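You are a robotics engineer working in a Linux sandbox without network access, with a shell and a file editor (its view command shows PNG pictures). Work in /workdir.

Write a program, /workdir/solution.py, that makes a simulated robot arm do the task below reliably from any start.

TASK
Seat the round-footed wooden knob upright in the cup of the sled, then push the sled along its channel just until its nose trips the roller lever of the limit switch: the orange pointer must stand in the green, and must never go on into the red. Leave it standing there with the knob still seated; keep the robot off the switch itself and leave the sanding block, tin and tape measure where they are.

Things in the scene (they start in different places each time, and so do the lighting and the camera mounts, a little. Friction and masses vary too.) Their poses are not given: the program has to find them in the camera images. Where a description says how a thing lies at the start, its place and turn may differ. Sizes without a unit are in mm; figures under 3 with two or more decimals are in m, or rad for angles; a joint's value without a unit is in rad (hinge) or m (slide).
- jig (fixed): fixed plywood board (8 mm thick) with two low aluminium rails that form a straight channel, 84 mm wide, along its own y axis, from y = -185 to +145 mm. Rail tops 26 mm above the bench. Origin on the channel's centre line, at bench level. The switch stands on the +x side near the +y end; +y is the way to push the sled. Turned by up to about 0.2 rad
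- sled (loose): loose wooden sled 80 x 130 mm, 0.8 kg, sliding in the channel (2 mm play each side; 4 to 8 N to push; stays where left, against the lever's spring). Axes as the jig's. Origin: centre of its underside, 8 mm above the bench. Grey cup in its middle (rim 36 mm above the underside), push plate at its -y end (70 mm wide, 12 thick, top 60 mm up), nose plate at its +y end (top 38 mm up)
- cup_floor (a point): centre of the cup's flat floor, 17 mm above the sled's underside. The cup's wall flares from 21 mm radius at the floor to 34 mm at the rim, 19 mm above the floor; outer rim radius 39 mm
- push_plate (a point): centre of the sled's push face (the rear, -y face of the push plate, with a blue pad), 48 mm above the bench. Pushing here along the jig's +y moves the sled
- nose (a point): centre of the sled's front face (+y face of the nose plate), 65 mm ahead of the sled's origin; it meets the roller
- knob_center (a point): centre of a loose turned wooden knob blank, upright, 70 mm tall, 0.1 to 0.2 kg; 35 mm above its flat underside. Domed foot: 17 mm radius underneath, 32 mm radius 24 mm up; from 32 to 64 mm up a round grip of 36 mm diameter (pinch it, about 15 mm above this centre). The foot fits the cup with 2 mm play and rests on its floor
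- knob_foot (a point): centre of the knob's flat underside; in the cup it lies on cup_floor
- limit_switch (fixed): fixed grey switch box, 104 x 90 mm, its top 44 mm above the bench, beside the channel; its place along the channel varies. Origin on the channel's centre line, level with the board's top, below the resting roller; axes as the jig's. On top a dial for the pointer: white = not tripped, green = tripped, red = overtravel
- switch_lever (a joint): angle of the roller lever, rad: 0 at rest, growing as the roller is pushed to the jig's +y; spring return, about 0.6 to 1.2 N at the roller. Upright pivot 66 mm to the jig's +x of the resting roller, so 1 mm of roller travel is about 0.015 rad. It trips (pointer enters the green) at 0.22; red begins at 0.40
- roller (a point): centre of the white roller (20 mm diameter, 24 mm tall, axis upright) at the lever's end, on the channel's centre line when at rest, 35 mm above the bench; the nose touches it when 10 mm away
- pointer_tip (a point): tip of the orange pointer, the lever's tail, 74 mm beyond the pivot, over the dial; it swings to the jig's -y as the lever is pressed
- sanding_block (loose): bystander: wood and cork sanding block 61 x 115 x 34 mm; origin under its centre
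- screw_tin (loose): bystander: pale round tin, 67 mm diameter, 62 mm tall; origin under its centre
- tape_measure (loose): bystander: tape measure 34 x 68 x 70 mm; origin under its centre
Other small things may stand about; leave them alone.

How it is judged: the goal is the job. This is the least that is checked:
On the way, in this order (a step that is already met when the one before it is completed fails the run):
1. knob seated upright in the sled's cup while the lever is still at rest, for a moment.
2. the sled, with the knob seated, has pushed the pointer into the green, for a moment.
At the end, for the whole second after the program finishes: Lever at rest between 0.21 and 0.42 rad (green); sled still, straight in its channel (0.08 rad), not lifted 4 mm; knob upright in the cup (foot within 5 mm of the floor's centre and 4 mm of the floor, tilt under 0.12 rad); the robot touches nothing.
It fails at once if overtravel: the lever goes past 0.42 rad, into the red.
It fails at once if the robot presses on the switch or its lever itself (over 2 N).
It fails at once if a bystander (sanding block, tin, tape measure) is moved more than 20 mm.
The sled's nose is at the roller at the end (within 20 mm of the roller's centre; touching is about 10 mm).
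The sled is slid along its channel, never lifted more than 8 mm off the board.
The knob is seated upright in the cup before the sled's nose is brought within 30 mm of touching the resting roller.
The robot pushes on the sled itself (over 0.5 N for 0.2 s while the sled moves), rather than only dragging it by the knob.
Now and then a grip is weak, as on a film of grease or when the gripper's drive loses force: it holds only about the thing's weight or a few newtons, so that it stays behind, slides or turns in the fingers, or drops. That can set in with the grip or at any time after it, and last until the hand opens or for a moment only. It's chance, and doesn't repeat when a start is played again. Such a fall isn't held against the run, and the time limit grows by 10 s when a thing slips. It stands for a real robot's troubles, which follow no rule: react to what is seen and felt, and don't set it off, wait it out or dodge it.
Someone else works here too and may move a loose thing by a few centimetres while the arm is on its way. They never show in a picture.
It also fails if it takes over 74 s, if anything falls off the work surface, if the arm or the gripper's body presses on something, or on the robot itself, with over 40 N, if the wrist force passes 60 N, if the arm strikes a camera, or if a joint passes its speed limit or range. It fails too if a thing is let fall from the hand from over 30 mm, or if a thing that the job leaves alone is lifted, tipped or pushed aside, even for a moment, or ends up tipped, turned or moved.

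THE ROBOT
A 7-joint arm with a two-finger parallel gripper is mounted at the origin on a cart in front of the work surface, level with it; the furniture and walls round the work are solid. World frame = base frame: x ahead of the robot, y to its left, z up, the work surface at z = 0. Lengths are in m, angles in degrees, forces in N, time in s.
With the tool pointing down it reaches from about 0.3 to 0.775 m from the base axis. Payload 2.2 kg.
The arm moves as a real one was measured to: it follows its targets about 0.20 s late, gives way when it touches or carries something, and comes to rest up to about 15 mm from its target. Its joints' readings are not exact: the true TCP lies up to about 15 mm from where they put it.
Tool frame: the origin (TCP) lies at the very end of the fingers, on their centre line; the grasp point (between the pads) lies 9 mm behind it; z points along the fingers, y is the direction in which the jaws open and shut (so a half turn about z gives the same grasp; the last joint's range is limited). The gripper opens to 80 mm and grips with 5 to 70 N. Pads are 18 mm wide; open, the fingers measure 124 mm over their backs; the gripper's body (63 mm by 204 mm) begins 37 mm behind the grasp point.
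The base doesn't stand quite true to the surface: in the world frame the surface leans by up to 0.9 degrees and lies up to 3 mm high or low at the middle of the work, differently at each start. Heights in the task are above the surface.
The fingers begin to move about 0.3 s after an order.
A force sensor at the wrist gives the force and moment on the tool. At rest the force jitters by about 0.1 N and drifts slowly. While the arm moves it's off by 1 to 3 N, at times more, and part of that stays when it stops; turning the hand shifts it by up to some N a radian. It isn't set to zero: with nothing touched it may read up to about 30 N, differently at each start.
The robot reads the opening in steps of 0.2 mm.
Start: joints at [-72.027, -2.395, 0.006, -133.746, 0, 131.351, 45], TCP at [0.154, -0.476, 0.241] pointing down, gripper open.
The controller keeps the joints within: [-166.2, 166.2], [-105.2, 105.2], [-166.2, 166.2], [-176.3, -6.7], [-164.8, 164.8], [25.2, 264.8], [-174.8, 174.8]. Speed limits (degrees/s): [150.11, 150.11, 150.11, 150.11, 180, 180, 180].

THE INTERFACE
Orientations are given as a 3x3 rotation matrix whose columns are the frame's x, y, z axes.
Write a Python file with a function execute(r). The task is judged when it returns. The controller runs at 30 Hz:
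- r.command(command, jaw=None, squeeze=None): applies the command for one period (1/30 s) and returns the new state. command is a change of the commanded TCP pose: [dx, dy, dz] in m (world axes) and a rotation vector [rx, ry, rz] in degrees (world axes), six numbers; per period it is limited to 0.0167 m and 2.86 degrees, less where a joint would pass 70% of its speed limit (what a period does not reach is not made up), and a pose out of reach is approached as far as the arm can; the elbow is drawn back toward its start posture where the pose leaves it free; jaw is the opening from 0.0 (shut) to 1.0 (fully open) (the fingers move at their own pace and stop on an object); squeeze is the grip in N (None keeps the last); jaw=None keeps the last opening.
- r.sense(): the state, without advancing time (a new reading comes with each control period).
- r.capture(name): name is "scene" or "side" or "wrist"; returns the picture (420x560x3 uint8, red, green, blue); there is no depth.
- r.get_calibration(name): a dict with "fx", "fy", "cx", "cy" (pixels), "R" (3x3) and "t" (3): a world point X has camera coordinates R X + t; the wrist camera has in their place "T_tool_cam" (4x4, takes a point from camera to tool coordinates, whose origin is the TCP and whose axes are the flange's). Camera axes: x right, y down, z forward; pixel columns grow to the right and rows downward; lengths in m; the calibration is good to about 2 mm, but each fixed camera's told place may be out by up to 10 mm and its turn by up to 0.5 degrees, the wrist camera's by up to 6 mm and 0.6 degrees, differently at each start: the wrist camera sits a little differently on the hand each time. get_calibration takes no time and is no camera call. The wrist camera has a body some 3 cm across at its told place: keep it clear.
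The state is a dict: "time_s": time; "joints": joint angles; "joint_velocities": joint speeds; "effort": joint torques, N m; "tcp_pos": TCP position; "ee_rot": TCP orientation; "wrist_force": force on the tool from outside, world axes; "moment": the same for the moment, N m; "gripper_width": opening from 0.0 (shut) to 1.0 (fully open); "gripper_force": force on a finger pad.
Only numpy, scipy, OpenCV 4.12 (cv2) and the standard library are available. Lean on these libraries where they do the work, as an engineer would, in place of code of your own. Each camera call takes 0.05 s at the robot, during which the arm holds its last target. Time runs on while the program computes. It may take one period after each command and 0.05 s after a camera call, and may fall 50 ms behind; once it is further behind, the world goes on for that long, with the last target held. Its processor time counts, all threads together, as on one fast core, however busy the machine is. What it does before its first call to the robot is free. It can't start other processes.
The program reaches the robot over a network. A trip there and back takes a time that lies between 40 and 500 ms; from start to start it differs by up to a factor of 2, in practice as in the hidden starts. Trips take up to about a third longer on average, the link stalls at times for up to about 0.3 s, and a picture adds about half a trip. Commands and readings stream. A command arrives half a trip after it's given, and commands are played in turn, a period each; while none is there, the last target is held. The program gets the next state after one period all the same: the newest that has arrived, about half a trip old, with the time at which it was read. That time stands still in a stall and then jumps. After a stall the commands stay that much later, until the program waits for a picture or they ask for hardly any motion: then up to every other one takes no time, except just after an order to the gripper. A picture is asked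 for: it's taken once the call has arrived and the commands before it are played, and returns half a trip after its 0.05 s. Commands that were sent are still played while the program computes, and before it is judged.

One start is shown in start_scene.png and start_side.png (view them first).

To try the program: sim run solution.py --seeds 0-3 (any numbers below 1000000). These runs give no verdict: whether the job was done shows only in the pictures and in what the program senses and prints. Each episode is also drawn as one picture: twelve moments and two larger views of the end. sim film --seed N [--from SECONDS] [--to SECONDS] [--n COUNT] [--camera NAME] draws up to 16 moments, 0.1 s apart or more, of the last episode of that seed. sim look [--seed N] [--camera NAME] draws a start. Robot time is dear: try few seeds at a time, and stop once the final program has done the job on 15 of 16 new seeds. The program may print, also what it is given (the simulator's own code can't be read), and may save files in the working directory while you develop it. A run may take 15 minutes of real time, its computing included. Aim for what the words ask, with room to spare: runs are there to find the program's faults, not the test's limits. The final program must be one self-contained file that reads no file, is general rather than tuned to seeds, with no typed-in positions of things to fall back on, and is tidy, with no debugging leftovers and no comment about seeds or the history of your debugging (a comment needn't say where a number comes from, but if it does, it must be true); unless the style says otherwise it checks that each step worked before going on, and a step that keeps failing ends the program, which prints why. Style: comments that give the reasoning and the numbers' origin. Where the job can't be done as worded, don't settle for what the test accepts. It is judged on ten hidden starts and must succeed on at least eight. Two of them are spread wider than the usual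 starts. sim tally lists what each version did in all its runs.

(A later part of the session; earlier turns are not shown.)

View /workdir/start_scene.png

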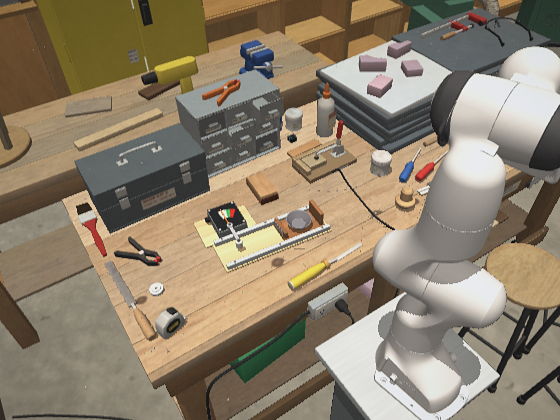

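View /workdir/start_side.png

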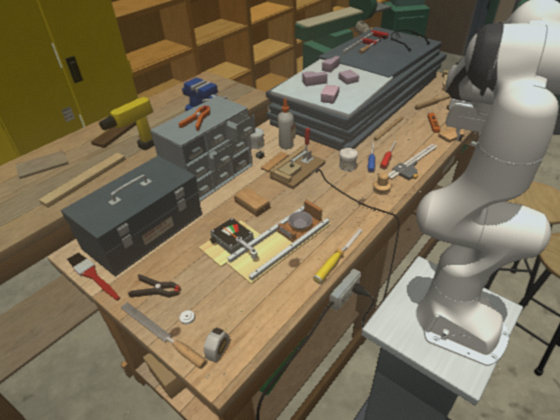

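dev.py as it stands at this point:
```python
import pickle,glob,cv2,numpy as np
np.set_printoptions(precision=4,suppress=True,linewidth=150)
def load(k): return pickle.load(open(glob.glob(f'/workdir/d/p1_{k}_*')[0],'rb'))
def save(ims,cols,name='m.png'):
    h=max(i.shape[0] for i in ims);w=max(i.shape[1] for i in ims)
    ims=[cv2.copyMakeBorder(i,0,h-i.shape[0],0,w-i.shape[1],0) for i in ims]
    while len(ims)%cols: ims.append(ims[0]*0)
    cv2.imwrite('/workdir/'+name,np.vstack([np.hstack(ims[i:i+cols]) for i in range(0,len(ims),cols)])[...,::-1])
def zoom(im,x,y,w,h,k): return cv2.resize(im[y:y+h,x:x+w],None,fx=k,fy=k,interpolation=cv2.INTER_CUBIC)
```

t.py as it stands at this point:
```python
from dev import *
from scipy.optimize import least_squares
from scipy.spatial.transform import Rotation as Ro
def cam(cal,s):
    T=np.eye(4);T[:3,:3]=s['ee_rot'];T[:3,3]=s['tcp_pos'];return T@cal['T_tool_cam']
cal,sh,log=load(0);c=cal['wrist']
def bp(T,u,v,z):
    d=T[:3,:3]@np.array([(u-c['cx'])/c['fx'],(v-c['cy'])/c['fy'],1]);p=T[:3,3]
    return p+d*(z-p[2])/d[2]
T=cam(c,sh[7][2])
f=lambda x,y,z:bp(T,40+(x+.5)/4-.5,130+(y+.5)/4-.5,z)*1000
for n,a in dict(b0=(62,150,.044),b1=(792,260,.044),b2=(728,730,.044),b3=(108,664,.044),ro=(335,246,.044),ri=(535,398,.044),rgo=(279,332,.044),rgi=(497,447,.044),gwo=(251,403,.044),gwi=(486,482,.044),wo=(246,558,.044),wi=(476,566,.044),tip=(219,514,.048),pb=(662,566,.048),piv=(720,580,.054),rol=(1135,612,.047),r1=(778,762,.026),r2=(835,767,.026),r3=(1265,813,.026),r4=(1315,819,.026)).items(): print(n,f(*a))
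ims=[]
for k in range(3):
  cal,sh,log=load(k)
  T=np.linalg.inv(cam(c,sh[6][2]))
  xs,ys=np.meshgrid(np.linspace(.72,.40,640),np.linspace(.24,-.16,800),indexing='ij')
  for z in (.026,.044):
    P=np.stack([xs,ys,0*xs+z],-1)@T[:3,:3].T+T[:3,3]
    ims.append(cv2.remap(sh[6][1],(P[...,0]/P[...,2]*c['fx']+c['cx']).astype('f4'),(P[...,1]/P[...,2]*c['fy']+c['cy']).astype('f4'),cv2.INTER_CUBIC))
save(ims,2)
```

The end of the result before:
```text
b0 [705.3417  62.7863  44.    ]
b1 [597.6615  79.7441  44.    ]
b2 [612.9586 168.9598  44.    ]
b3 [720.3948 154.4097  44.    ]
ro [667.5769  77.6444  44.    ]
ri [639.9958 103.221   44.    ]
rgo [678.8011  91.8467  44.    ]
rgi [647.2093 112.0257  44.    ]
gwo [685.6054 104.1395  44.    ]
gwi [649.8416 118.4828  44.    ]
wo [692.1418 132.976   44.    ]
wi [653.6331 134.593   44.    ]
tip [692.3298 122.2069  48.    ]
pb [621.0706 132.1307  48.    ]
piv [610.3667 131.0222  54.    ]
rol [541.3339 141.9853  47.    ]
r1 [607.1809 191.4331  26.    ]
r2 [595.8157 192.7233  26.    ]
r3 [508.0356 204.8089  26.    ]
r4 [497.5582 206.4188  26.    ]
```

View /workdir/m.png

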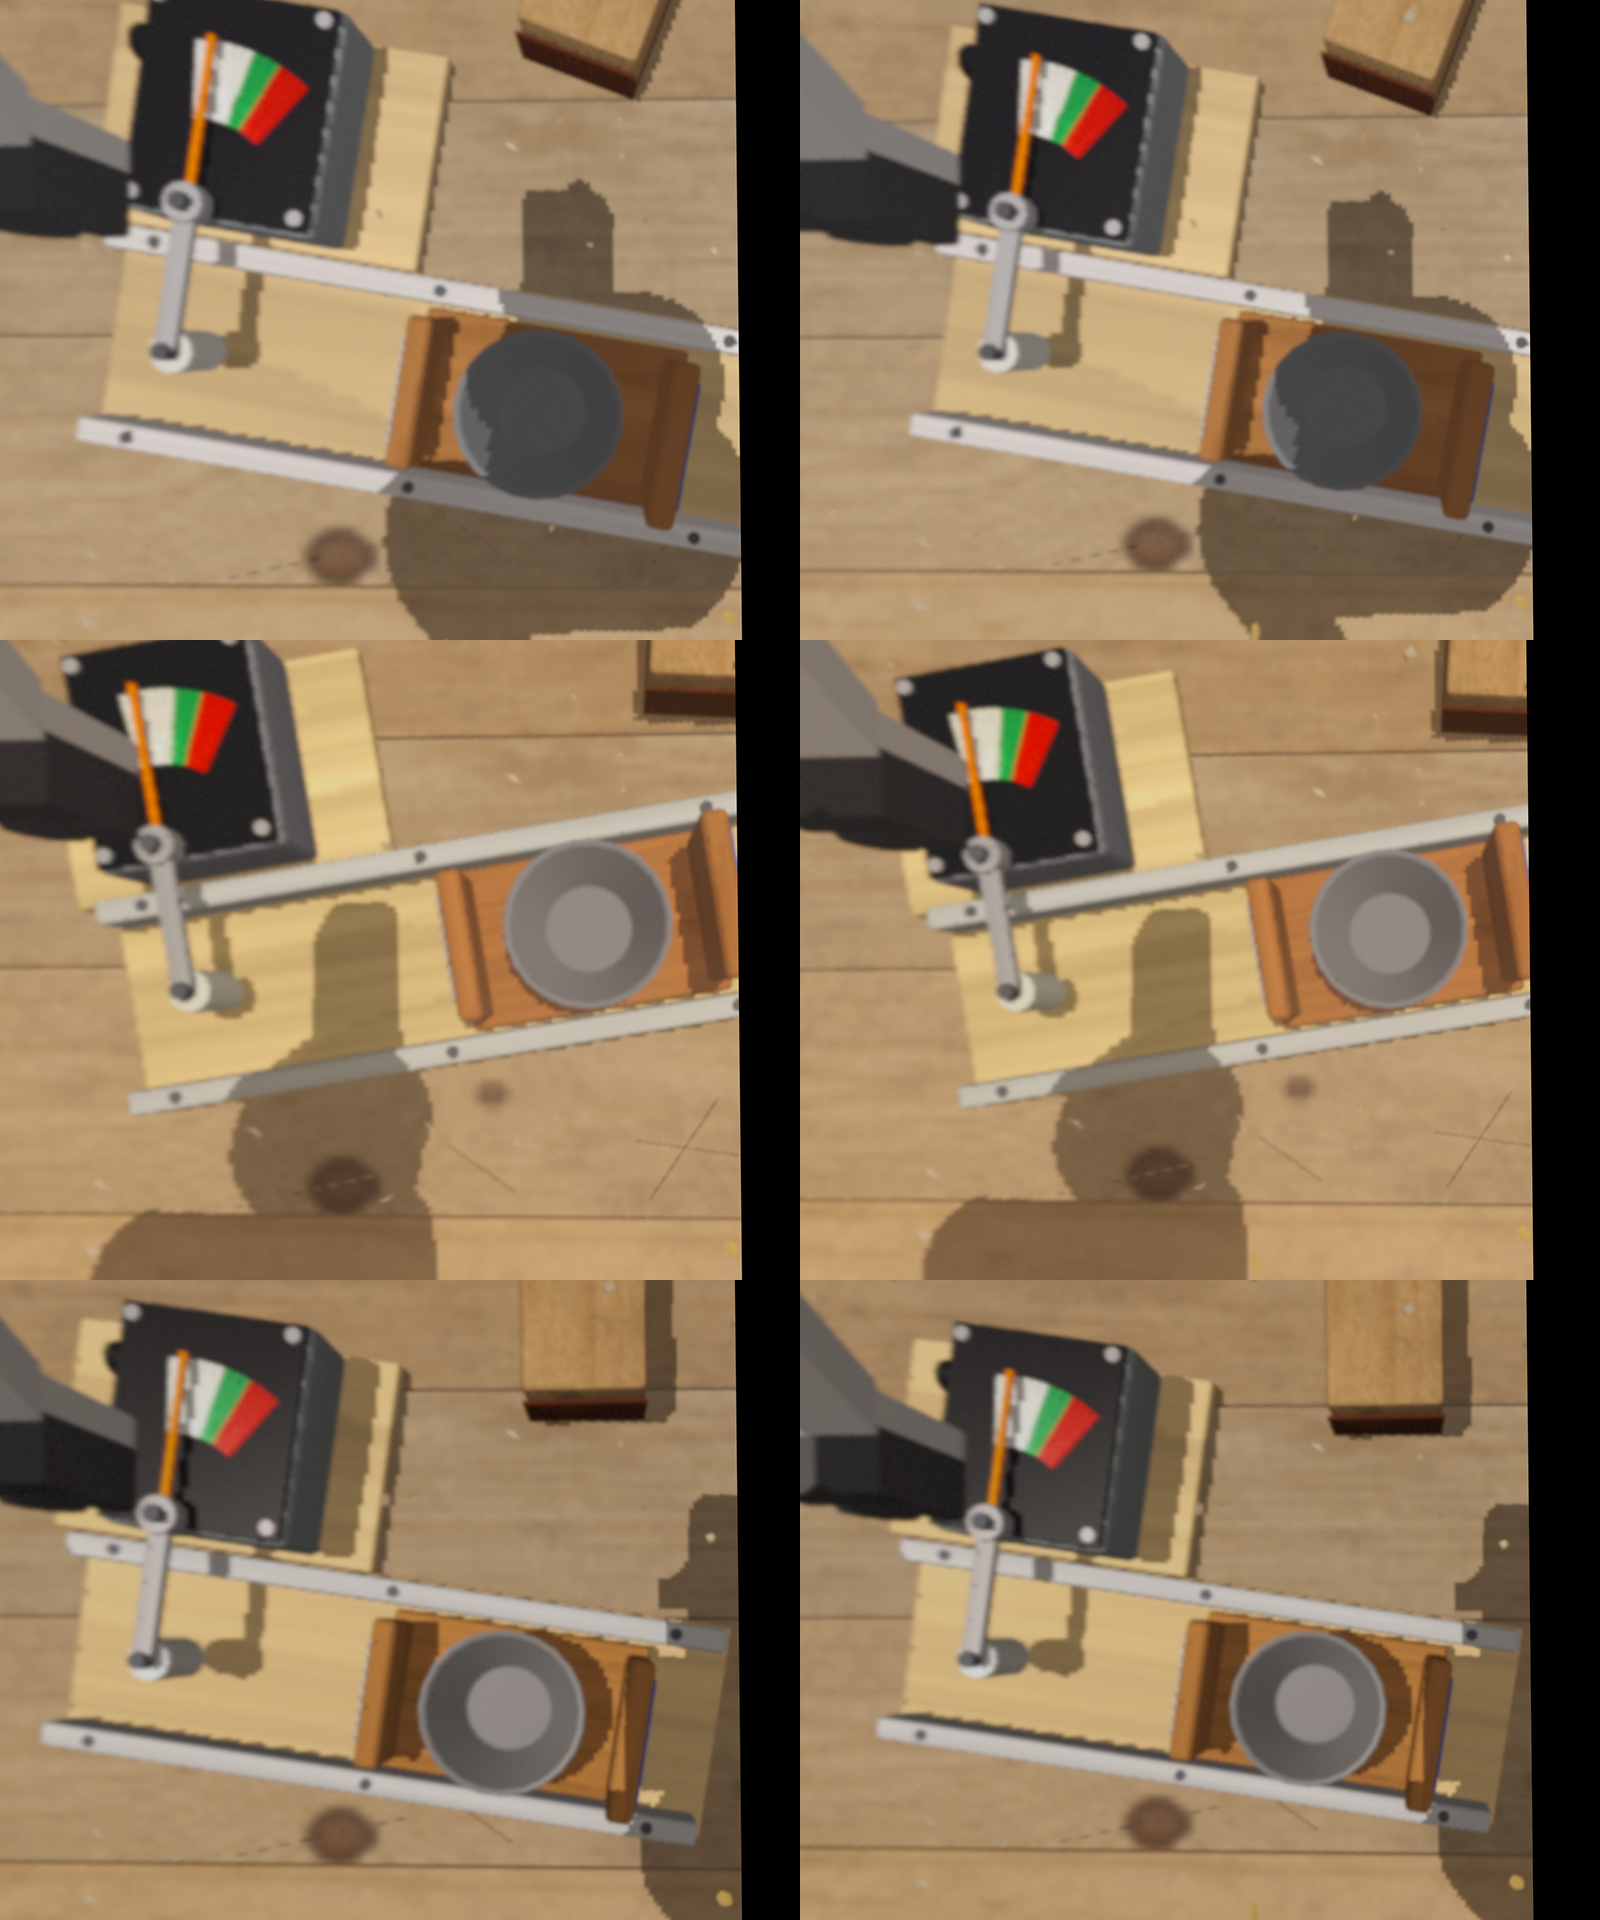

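```bash
cd /workdir; mkdir -p L; time (for s in $(seq 100 129); do for c in scene side wrist; do p=$(sim look --seed $s --camera $c | sed 's/picture: //'); mv $p L/${c}_$s.png; done; done); ls L | wc -l
python3 -c "
from dev import *
save([zoom(cv2.imread(f'L/side_{s}.png')[...,::-1],170,110,280,200,1.3) for s in range(100,130)],5)
save([cv2.imread(f'L/wrist_{s}.png')[300:,120:,::-1] for s in range(100,130)],4,'m2.png')
"
```

View /workdir/m.png

View /workdir/m2.png

```text
90

real	4m16.066s
user	0m4.050s
sys	0m1.470s
```

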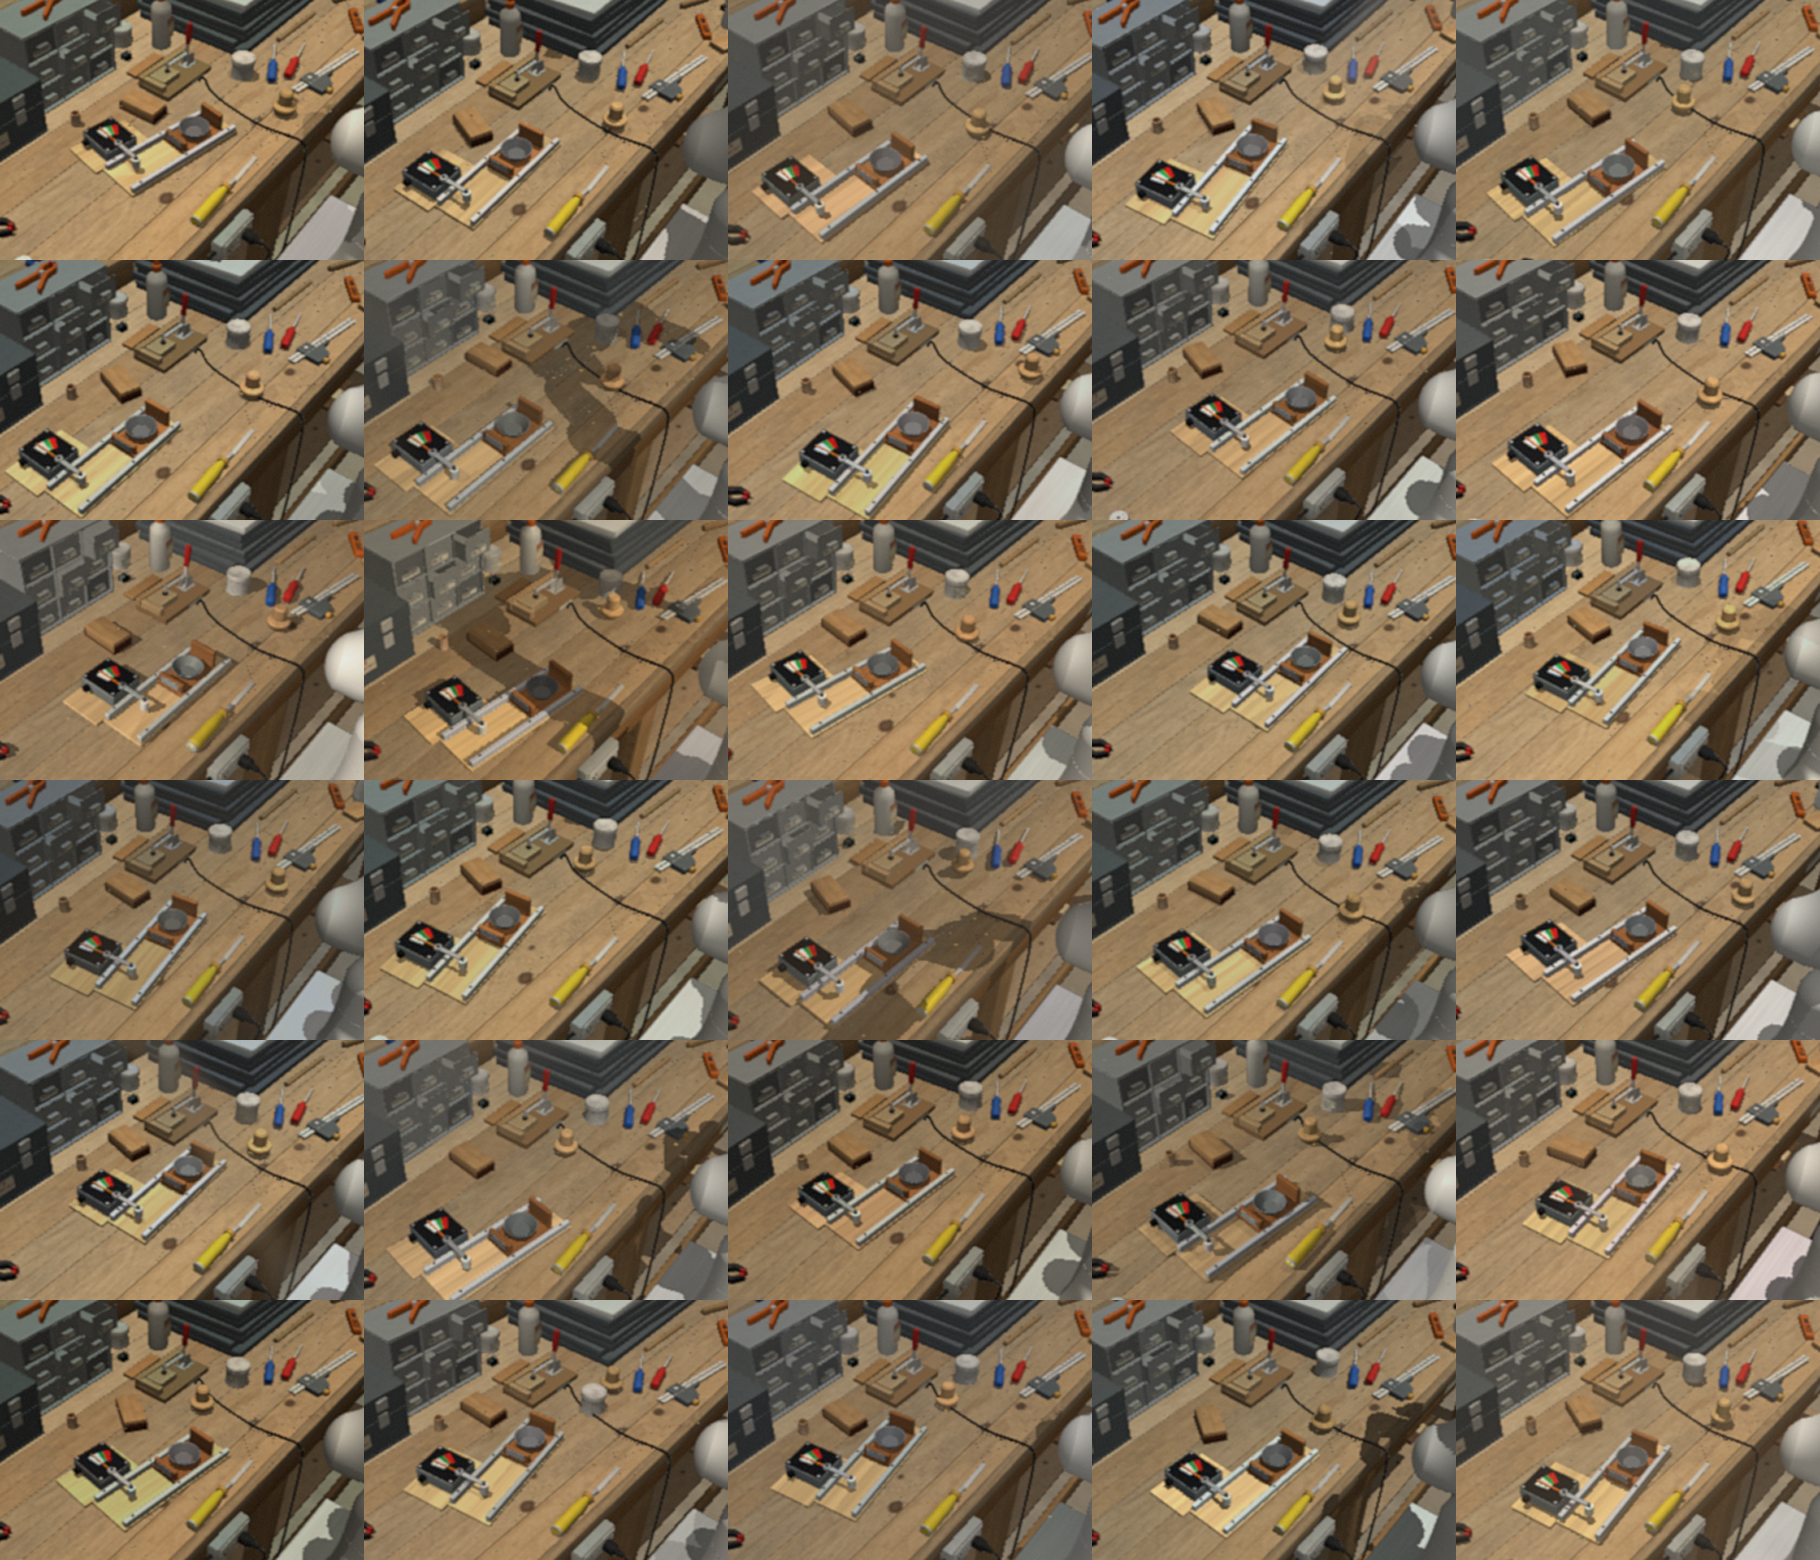

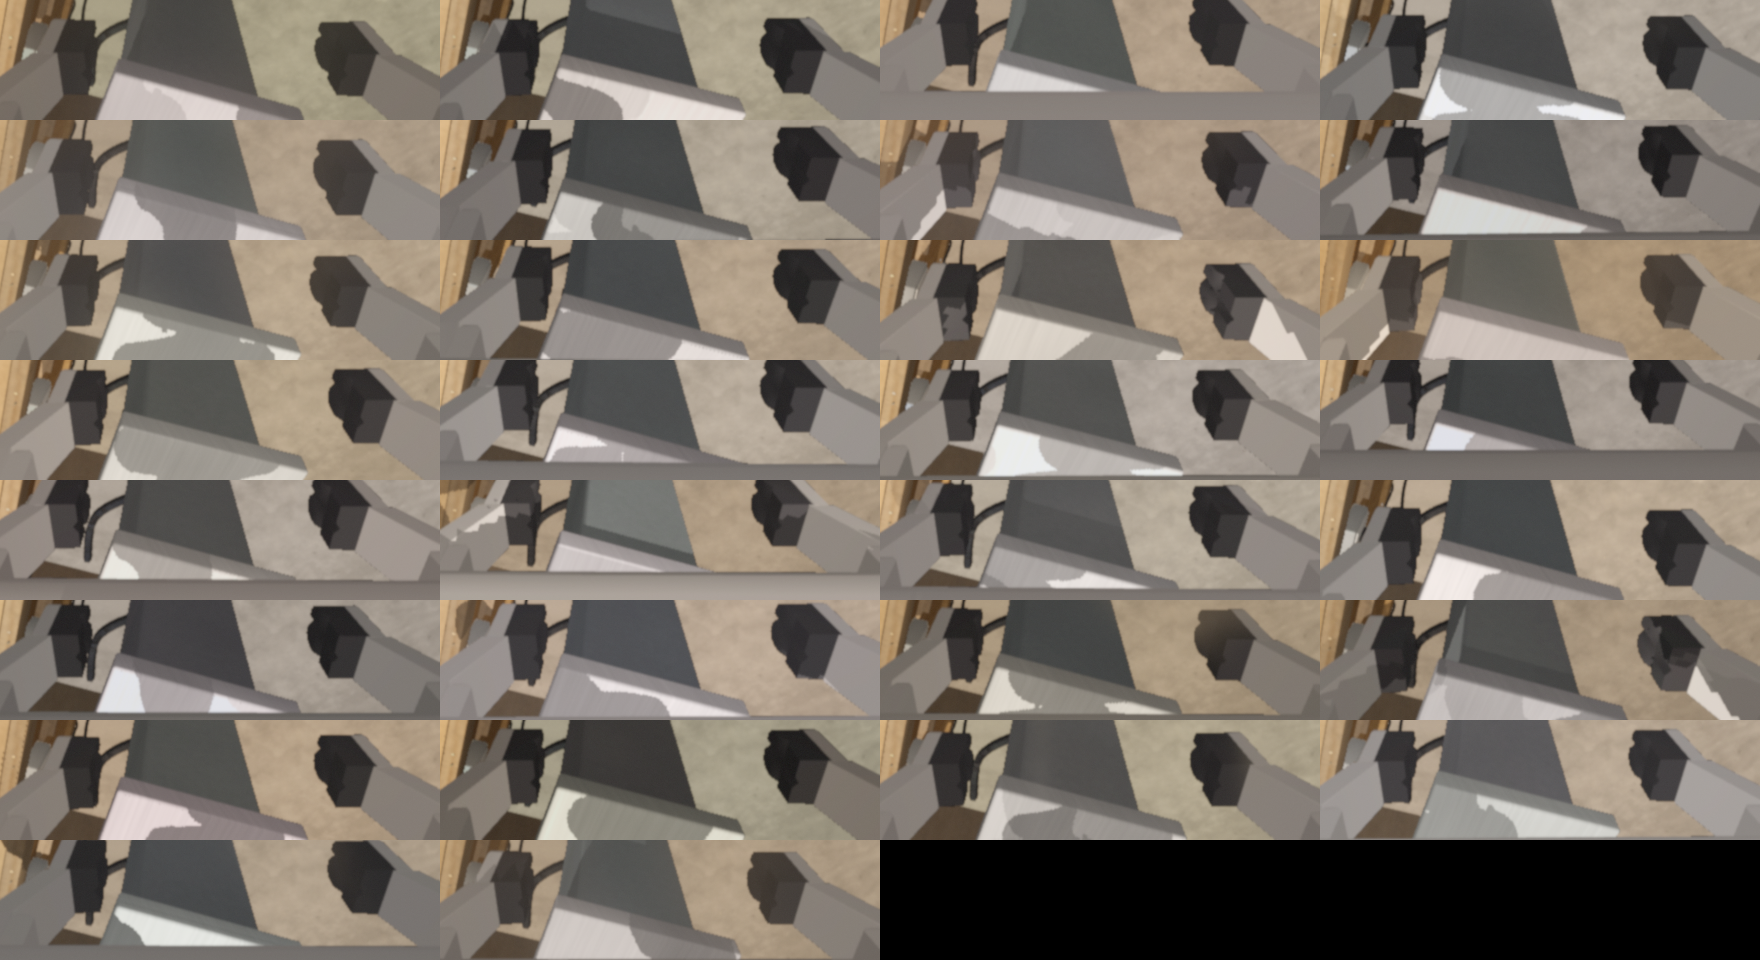

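```bash
cd /workdir; cat > vis.py <<'E'
import cv2
import numpy as np
from scipy.ndimage import map_coordinates, maximum_filter
from scipy.optimize import least_squares
from scipy.spatial.transform import Rotation

MM = 1e-3
UP = np.array([0.0, 0.0, 1.0])


def unit(v):
    return v / (np.linalg.norm(v, axis=-1, keepdims=True) + 1e-12)


def turn(rotvec):
    return cv2.Rodrigues(np.asarray(rotvec, float))[0]


# ---------------------------------------------------------------- pictures and edge fitting

class View:
    """A picture with its camera: a point X has camera coordinates R X + t."""

    def __init__(self, image, cal, R, t):
        self.image, self.R, self.t = image, R, t
        self.f = np.array([cal["fx"], cal["fy"]])
        self.c = np.array([cal["cx"], cal["cy"]])
        self.hidden = np.zeros(image.shape[:2], np.uint8)
        self.hidden[:2] = self.hidden[-2:] = self.hidden[:, :2] = self.hidden[:, -2:] = 1
        # Wood on wood often differs in hue alone, and shadows hardly change hue, so edges are
        # taken in log brightness and in two log colour ratios, the ratios weighted up.
        log = np.log(cv2.GaussianBlur(image.astype(np.float32), (0, 0), 0.8) + 15)
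        mix = np.array([[0.33, 0.33, 0.33], [3, -3, 0], [0, 2.5, -2.5]], np.float32)
        feat = cv2.transform(log, mix)
        gx, gy = (cv2.Sobel(feat, -1, *d, scale=0.125) for d in ((1, 0), (0, 1)))
        ones = np.ones((1, 3), np.float32)
        self.tensor = cv2.merge([cv2.transform(g, ones) for g in (gx * gx, gx * gy, gy * gy)])

    @property
    def eye(self):
        return -self.R.T @ self.t

    def project(self, X):
        Y = X @ self.R.T + self.t
        return Y[..., :2] / np.maximum(Y[..., 2:], 0.01) * self.f + self.c

    def on_plane(self, uv, z):
        ray = np.concatenate([(uv - self.c) / self.f, np.ones_like(uv[..., :1])], -1) @ self.R
        return self.eye + ray * (z - self.eye[2]) / ray[..., 2:]

    def sample(self, field, uv, border=0):
        """Values of a field at the pixels uv (rows x columns x 2)."""
        return cv2.remap(field, uv.astype(np.float32), None, cv2.INTER_LINEAR, borderValue=border)

    def visible(self, uv):
        return self.sample(self.hidden, uv, border=1) == 0

    def normals(self, edges):
        """Pixels and picture normals of edge elements (point, tangent)."""
        uv = self.project(edges[:, 0])
        along = unit(self.project(edges[:, 0] + 1e-4 * edges[:, 1]) - uv)
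        return uv, along[:, ::-1] * [1, -1]

    def strength(self, uv, normal):
        """Gradient across the expected edge, less that along it (which is texture)."""
        J = self.sample(self.tensor, uv)
        nx, ny = normal.astype(np.float32).T
        across = J[..., 0] * (nx * nx) + J[..., 1] * (2 * nx * ny) + J[..., 2] * (ny * ny)
        along = J[..., 0] + J[..., 2] - across
        return np.maximum(np.sqrt(np.abs(across)) - np.sqrt(np.abs(along)), 0)

    def score(self, edges, shifts):
        """Edge support, 0 to 1, of a model at each of many shifts. It saturates, so that a
        faint whole outline beats a strong partial one."""
        _, normal = self.normals(edges)
        base = (edges[:, 0] @ self.R.T + self.t).astype(np.float32)
        Y = base + (shifts @ self.R.T).astype(np.float32)[:, None]
        uv = Y[..., :2] / np.maximum(Y[..., 2:], 0.01) * self.f.astype(np.float32) + self.c.astype(np.float32)
        g, seen = self.strength(uv, normal), self.visible(uv)
        return (seen * g / (g + FAINT)).sum(1) / np.maximum(seen.sum(1), 0.7 * len(edges))


FAINT = 0.03   # gradient per pixel of the faintest real edges; wood grain stays near 0.01


def fit(view, model, start, sigma, reaches=(6, 3, 2, 2)):
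    """Fit a model's edges to the picture. model(p) gives a function from parameters near p to
    edge elements; sigma is how far each parameter is expected to lie from its start. Returns
    the parameters and, per element, 1 (on an edge), 0 (no edge there) or nan (not in sight)."""
    start, sigma = np.asarray(start, float), np.asarray(sigma, float)
    p = start
    for reach in reaches:
        edges = model(p)
        uv, normal = view.normals(edges(p))
        steps = np.arange(-reach - 1, reach + 1.01, 0.5)
        probes = uv + steps[:, None, None] * normal
        g = view.strength(probes, normal)
        peak = (g[1:-1] >= g[:-2]) & (g[1:-1] > g[2:])
        merit = peak * g[1:-1] / (g[1:-1] + 2 * FAINT) / (1 + (steps[1:-1, None] / (1.5 * reach)) ** 2)
        k, i = merit.argmax(0) + 1, np.arange(len(uv))
        a, b, c = g[k - 1, i], g[k, i], g[k + 1, i]
        offset = steps[k] + 0.25 * np.clip((c - a) / np.maximum(2 * b - a - c, 1e-6), -1, 1)
        seen = view.visible(probes).all(0)
        weight = seen * peak[k - 1, i] * b / (b + FAINT)
        found = uv + offset[:, None] * normal

        def miss(q):
            return ((view.project(edges(q)[:, 0]) - found) * normal).sum(1)

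        def residual(x):
            e = miss(start + x * sigma) / (0.3 * reach)
            return np.r_[weight * np.sign(e) * np.sqrt(np.log1p(e * e)), x]

        p = start + sigma * least_squares(residual, (p - start) / sigma, max_nfev=6).x
    return p, np.where(seen, (np.abs(miss(p)) < 1.0) & (weight > 0.3), np.nan)


def support(hits, least=0.3):
    """Share of the visible edge elements that were found; 0 if too few are in sight."""
    return float(np.nanmean(hits)) if np.isfinite(hits).mean() >= least else 0.0


def line(a, b, step):
    """Edge elements about step apart on a straight line; sizes in mm."""
    a, b = np.array(a, float), np.array(b, float)
    n = max(int(np.linalg.norm(b - a) / step), 1)
    points = a + (np.arange(n)[:, None] + 0.5) / n * (b - a)
    return np.stack([points * MM, np.tile(unit(b - a), (n, 1))], 1)


def arc(radius, z, n, first=0.0, last=2 * np.pi):
    """Edge elements on a level circle about the z axis; sizes in mm."""
    a = first + (np.arange(n) + 0.5) / n * (last - first)
    c, s, o = np.cos(a), np.sin(a), np.zeros(n)
    return np.stack([np.c_[radius * c, radius * s, o + z] * MM, np.c_[-s, c, o]], 1)


def placed(edges, shift, R=None):
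    out = edges.copy() if R is None else edges @ R.T
    out[:, 0] += shift
    return out


def grid(centre, half, step):
    xs = np.arange(-half, half + step / 2, step)
    return centre + np.stack(np.meshgrid(xs, xs, [0.0], indexing="ij"), -1).reshape(-1, 3)


# ---------------------------------------------------------------- turned things: knob and tin

# Convex parts as (radius, height) in mm, lowest first: the task's sizes, with the dome's curve,
# the foot's rim and the top's chamfer filled in from wrist pictures.
KNOB = ([(17, 0), (24, 6), (29.5, 15), (32, 24), (32, 27), (30, 30)], [(18, 32), (18, 64), (13.5, 70)])
TIN = ([(33.5, 0), (33.5, 62)],)


def outline(view, parts, origin, R=np.eye(3), n=40):
    """Edge elements, in the thing's own frame, of the outline of its parts as the camera sees it."""
    out, covers = [], []
    for part in parts[::-1]:
        points = np.concatenate([arc(radius, z, 48)[:, 0] for radius, z in part])
        uv = view.project(points @ R.T + origin).astype(np.float32)
        ring = cv2.convexHull(uv, returnPoints=False)[:, 0]
        ring = np.r_[ring, ring[0]]
        length = np.r_[0, np.cumsum(np.linalg.norm(np.diff(uv[ring], axis=0), axis=1))]
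        at = (np.arange(n) + 0.5) / n * length[-1]
        here, ahead, behind = (np.column_stack([np.interp(at + d * length[-1], length, x, period=length[-1])
                                                for x in points[ring].T]) for d in (0, 0.01, -0.01))
        free = [all(cv2.pointPolygonTest(cover, tuple(q), True) < -1 for cover in covers)
                for q in view.project(here @ R.T + origin)]
        out.append(np.stack([here, unit(ahead - behind)], 1)[free])
        covers.append(uv[ring])
    return np.concatenate(out)


def tilted(p):
    return turn([p[3], p[4], 0])


def fit_turned(view, parts, start, sigma, reaches=(5, 3, 2, 2)):
    """Pose (underside's centre, tilt about x and y) of a turned thing, and its edge support."""
    def model(p):
        edges = outline(view, parts, p[:3], tilted(p))
        return lambda q: placed(edges, q[:3], tilted(q))

    p, hits = fit(view, model, start, sigma, reaches)
    return p, support(hits)


def scan(view, parts, centre, tiles, step, size=0.06):
    """Score map for an upright turned thing on the level square of tiles x tiles patches about
    centre. The outline changes slowly with place, so each patch uses one."""
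    n = int(round(size / step))
    cells = grid(np.zeros(3), (n - 1) * step / 2, step)
    places, scores = np.zeros((tiles * n, tiles * n, 3)), np.zeros((tiles * n, tiles * n))
    for i, j in np.ndindex(tiles, tiles):
        middle = centre + (np.array([i, j, (tiles - 1) / 2]) - (tiles - 1) / 2) * n * step
        patch = np.s_[i * n:(i + 1) * n, j * n:(j + 1) * n]
        places[patch] = (middle + cells).reshape(n, n, 3)
        if view.visible(view.project(middle + cells + 0.03 * UP)[None]).any():
            edges = placed(outline(view, parts, middle, n=24), middle)
            scores[patch] = view.score(edges, cells).reshape(n, n)
    return places, scores


def peaks(places, scores, count, apart=7):
    top = np.flatnonzero((scores == maximum_filter(scores, apart)) & (scores > 0))
    top = top[np.argsort(-scores.flat[top])[:count]]
    return places.reshape(-1, 3)[top], scores.flat[top]


def woodiness(view, places, heights):
    """0 to 1 for each place: how far the colours over it are warm like wood, not grey or garish."""
    uv = view.project(places.reshape(-1, 3)[None] + np.multiply.outer(heights, UP)[:, None])
    uv = uv.reshape(len(heights) * places.shape[0], -1, 2)
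    log = np.log(view.sample(view.image, uv).astype(np.float32) + 15)
    red, yellow = log[..., 0] - log[..., 1], log[..., 1] - log[..., 2]
    wood = np.clip((red + yellow - 0.25) / 0.15, 0, 1) * (red > 0.03) * (red < 0.55) * (yellow > 0.1) * (yellow < 0.8)
    return wood.reshape(len(heights), *places.shape[:-1]).mean(0)
E
cat >> dev.py <<'E'
def draw(view,edges,im=None,k=1,hits=None):
    if im is None: im=cv2.resize(view.image,None,fx=k,fy=k,interpolation=cv2.INTER_CUBIC)
    for i,q in enumerate(view.project(edges[:,0])):
        col=(0,255,0) if hits is None or hits[i]==1 else ((255,0,0) if hits[i]==0 else (0,0,255))
        cv2.circle(im,tuple(np.clip((q+.5)*k-.5,-1e4,1e4).round().astype(int).tolist()),1,col,-1)
    return im
E
cat > reg.py <<'E'
from dev import *
from vis import *
cal,sh,_=load(0);out={}
sift=cv2.SIFT_create(contrastThreshold=.01)
for n,i in(('scene',0),('side',1)):
    c=cal[n];v=View(sh[i][1],c,c['R'],c['t']);K=np.array([[c['fx'],0,c['cx']],[0,c['fy'],c['cy']],[0,0,1]])
    k0,d0=sift.detectAndCompute(cv2.cvtColor(v.image,cv2.COLOR_RGB2GRAY),None)
    for s in range(100,130):
        im=cv2.imread(f'L/{n}_{s}.png')[...,::-1].copy()
        k1,d1=sift.detectAndCompute(cv2.cvtColor(im,cv2.COLOR_RGB2GRAY),None)
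        m=[a for a,b in cv2.BFMatcher().knnMatch(d0,d1,2) if a.distance<.8*b.distance]
        a=np.array([k0[x.queryIdx].pt for x in m]);b=np.array([k1[x.trainIdx].pt for x in m])
        X=v.on_plane(a,.02);ok=(X[:,0]>.3)&(X[:,0]<.95)&(abs(X[:,1])<.8)&(np.linalg.norm(a-b,axis=1)<40)
        _,rv,t,inl=cv2.solvePnPRansac(X[ok],b[ok],K,None,cv2.Rodrigues(c['R'])[0],c['t'].copy().reshape(3,1),True,reprojectionError=2)
        out[n,s]=(im,c,cv2.Rodrigues(rv)[0],t.ravel())
pickle.dump(out,open('d/looks.pkl','wb'))
E
python3 reg.py
cat > t.py <<'E'
from dev import *
from vis import *
import time
L=pickle.load(open('d/looks.pkl','rb'));ims=[]
for s in range(100,130):
    t=time.process_time();tot=0;ind=[]
    for n in('scene','side'):
        v=View(*L[n,s]);pl,sc=scan(v,KNOB,np.array([.55,0,0.]),8,.004,.13)
        ok=(np.hypot(pl[...,0],pl[...,1])<.775)&(pl[...,0]>.3)
        sc=sc*woodiness(v,pl,np.array([.035,.05,.065]))*ok;tot=tot+maximum_filter(sc,7)*.5+.01*sc
        ind.append(peaks(pl,sc,2,13))
    p,q=peaks(pl,tot,3,17)
    print(s,p[:,:2].round(2).tolist(),q.round(2),[x[1].round(2) for x in ind],round(time.process_time()-t,2))
    ims.append(draw(v,placed(outline(v,KNOB,p[0],n=10),p[0]))[110:310,170:450])
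save(ims,5)
E
python3 t.py
```

View /workdir/m.png

```text
100 [[0.36, -0.33], [0.43, -0.48], [0.45, -0.14]] [0.69 0.49 0.49] [array([0.68, 0.55]), array([0.67, 0.48])] 1.01
101 [[0.4, -0.28], [0.63, -0.02], [0.45, -0.47]] [0.65 0.48 0.48] [array([0.65, 0.49]), array([0.63, 0.49])] 0.84
102 [[0.42, -0.23], [0.47, -0.01], [0.45, -0.47]] [0.59 0.47 0.45] [array([0.61, 0.48]), array([0.55, 0.47])] 0.84
103 [[0.46, -0.34], [0.44, -0.47], [0.48, -0.08]] [0.71 0.46 0.46] [array([0.74, 0.48]), array([0.67, 0.47])] 0.87
104 [[0.5, -0.25], [0.44, 0.01], [0.45, -0.47]] [0.69 0.48 0.47] [array([0.65, 0.49]), array([0.71, 0.46])] 0.86
105 [[0.41, -0.25], [0.49, -0.01], [0.45, -0.47]] [0.67 0.49 0.49] [array([0.67, 0.51]), array([0.65, 0.47])] 0.84
106 [[0.43, -0.25], [0.47, 0.01], [0.45, -0.47]] [0.72 0.5  0.45] [array([0.72, 0.51]), array([0.71, 0.5 ])] 0.88
107 [[0.34, -0.36], [0.45, -0.47], [0.65, -0.04]] [0.62 0.51 0.45] [array([0.54, 0.53]), array([0.69, 0.48])] 0.91
108 [[0.52, -0.35], [0.45, -0.47], [0.41, -0.13]] [0.78 0.49 0.48] [array([0.78, 0.54]), array([0.76, 0.49])] 0.87
109 [[0.37, -0.2], [0.4, -0.03], [0.45, -0.47]] [0.68 0.48 0.44] [array([0.68, 0.48]), array([0.66, 0.47])] 0.98
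110 [[0.4, -0.37], [0.46, 0.04], [0.46, 0.0]] [0.65 0.45 0.44] [array([0.64, 0.45]), array([0.64, 0.5 ])] 0.93
111 [[0.51, -0.35], [0.45, -0.47], [0.42, -0.02]] [0.67 0.5  0.47] [array([0.66, 0.51]), array([0.65, 0.47])] 1.05
112 [[0.45, -0.27], [0.45, -0.48], [0.49, -0.06]] [0.73 0.5  0.5 ] [array([0.7 , 0.54]), array([0.74, 0.5 ])] 1.04
113 [[0.47, -0.33], [0.45, -0.47], [0.42, -0.17]] [0.72 0.48 0.46] [array([0.71, 0.48]), array([0.7 , 0.48])] 1.04
114 [[0.39, -0.32], [0.45, -0.47], [0.46, -0.14]] [0.7  0.48 0.48] [array([0.7 , 0.52]), array([0.68, 0.48])] 1.08
115 [[0.36, -0.34], [0.45, -0.47], [0.45, -0.11]] [0.67 0.49 0.44] [array([0.69, 0.53]), array([0.64, 0.47])] 1.0
116 [[0.54, -0.3], [0.45, -0.47], [0.53, -0.05]] [0.71 0.52 0.46] [array([0.69, 0.53]), array([0.71, 0.5 ])] 0.89
117 [[0.53, -0.36], [0.44, -0.04], [0.45, -0.47]] [0.64 0.47 0.45] [array([0.64, 0.47]), array([0.63, 0.48])] 0.94
118 [[0.36, -0.23], [0.41, -0.07], [0.45, -0.47]] [0.7  0.51 0.47] [array([0.68, 0.51]), array([0.7 , 0.48])] 0.92
119 [[0.41, -0.1], [0.32, -0.32], [0.62, -0.05]] [0.5  0.48 0.45] [array([0.51, 0.48]), array([0.62, 0.48])] 0.85
120 [[0.45, -0.3], [0.45, -0.47], [0.68, -0.08]] [0.69 0.48 0.45] [array([0.7, 0.5]), array([0.66, 0.48])] 0.9
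121 [[0.54, -0.23], [0.45, -0.47], [0.41, 0.05]] [0.71 0.49 0.47] [array([0.71, 0.52]), array([0.69, 0.46])] 0.86
122 [[0.49, -0.3], [0.45, -0.11], [0.45, -0.47]] [0.7  0.48 0.48] [array([0.71, 0.51]), array([0.67, 0.45])] 0.92
123 [[0.54, -0.25], [0.43, -0.48], [0.45, 0.07]] [0.67 0.49 0.45] [array([0.66, 0.49]), array([0.65, 0.51])] 0.94
124 [[0.36, -0.24], [0.45, -0.47], [0.44, -0.11]] [0.7  0.5  0.46] [array([0.7 , 0.54]), array([0.68, 0.47])] 1.02
125 [[0.54, -0.22], [0.41, -0.07], [0.63, -0.05]] [0.73 0.49 0.46] [array([0.72, 0.51]), array([0.73, 0.49])] 1.06
126 [[0.53, -0.39], [0.45, -0.47], [0.51, -0.1]] [0.69 0.49 0.44] [array([0.72, 0.51]), array([0.64, 0.48])] 0.97
127 [[0.54, -0.27], [0.52, -0.1], [0.46, -0.47]] [0.67 0.44 0.42] [array([0.66, 0.46]), array([0.67, 0.46])] 1.0
128 [[0.44, -0.23], [0.41, -0.09], [0.45, -0.47]] [0.7  0.49 0.47] [array([0.69, 0.51]), array([0.68, 0.51])] 0.99
129 [[0.39, -0.31], [0.45, -0.47], [0.44, -0.06]] [0.57 0.51 0.45] [array([0.59, 0.56]), array([0.53, 0.47])] 1.02
```

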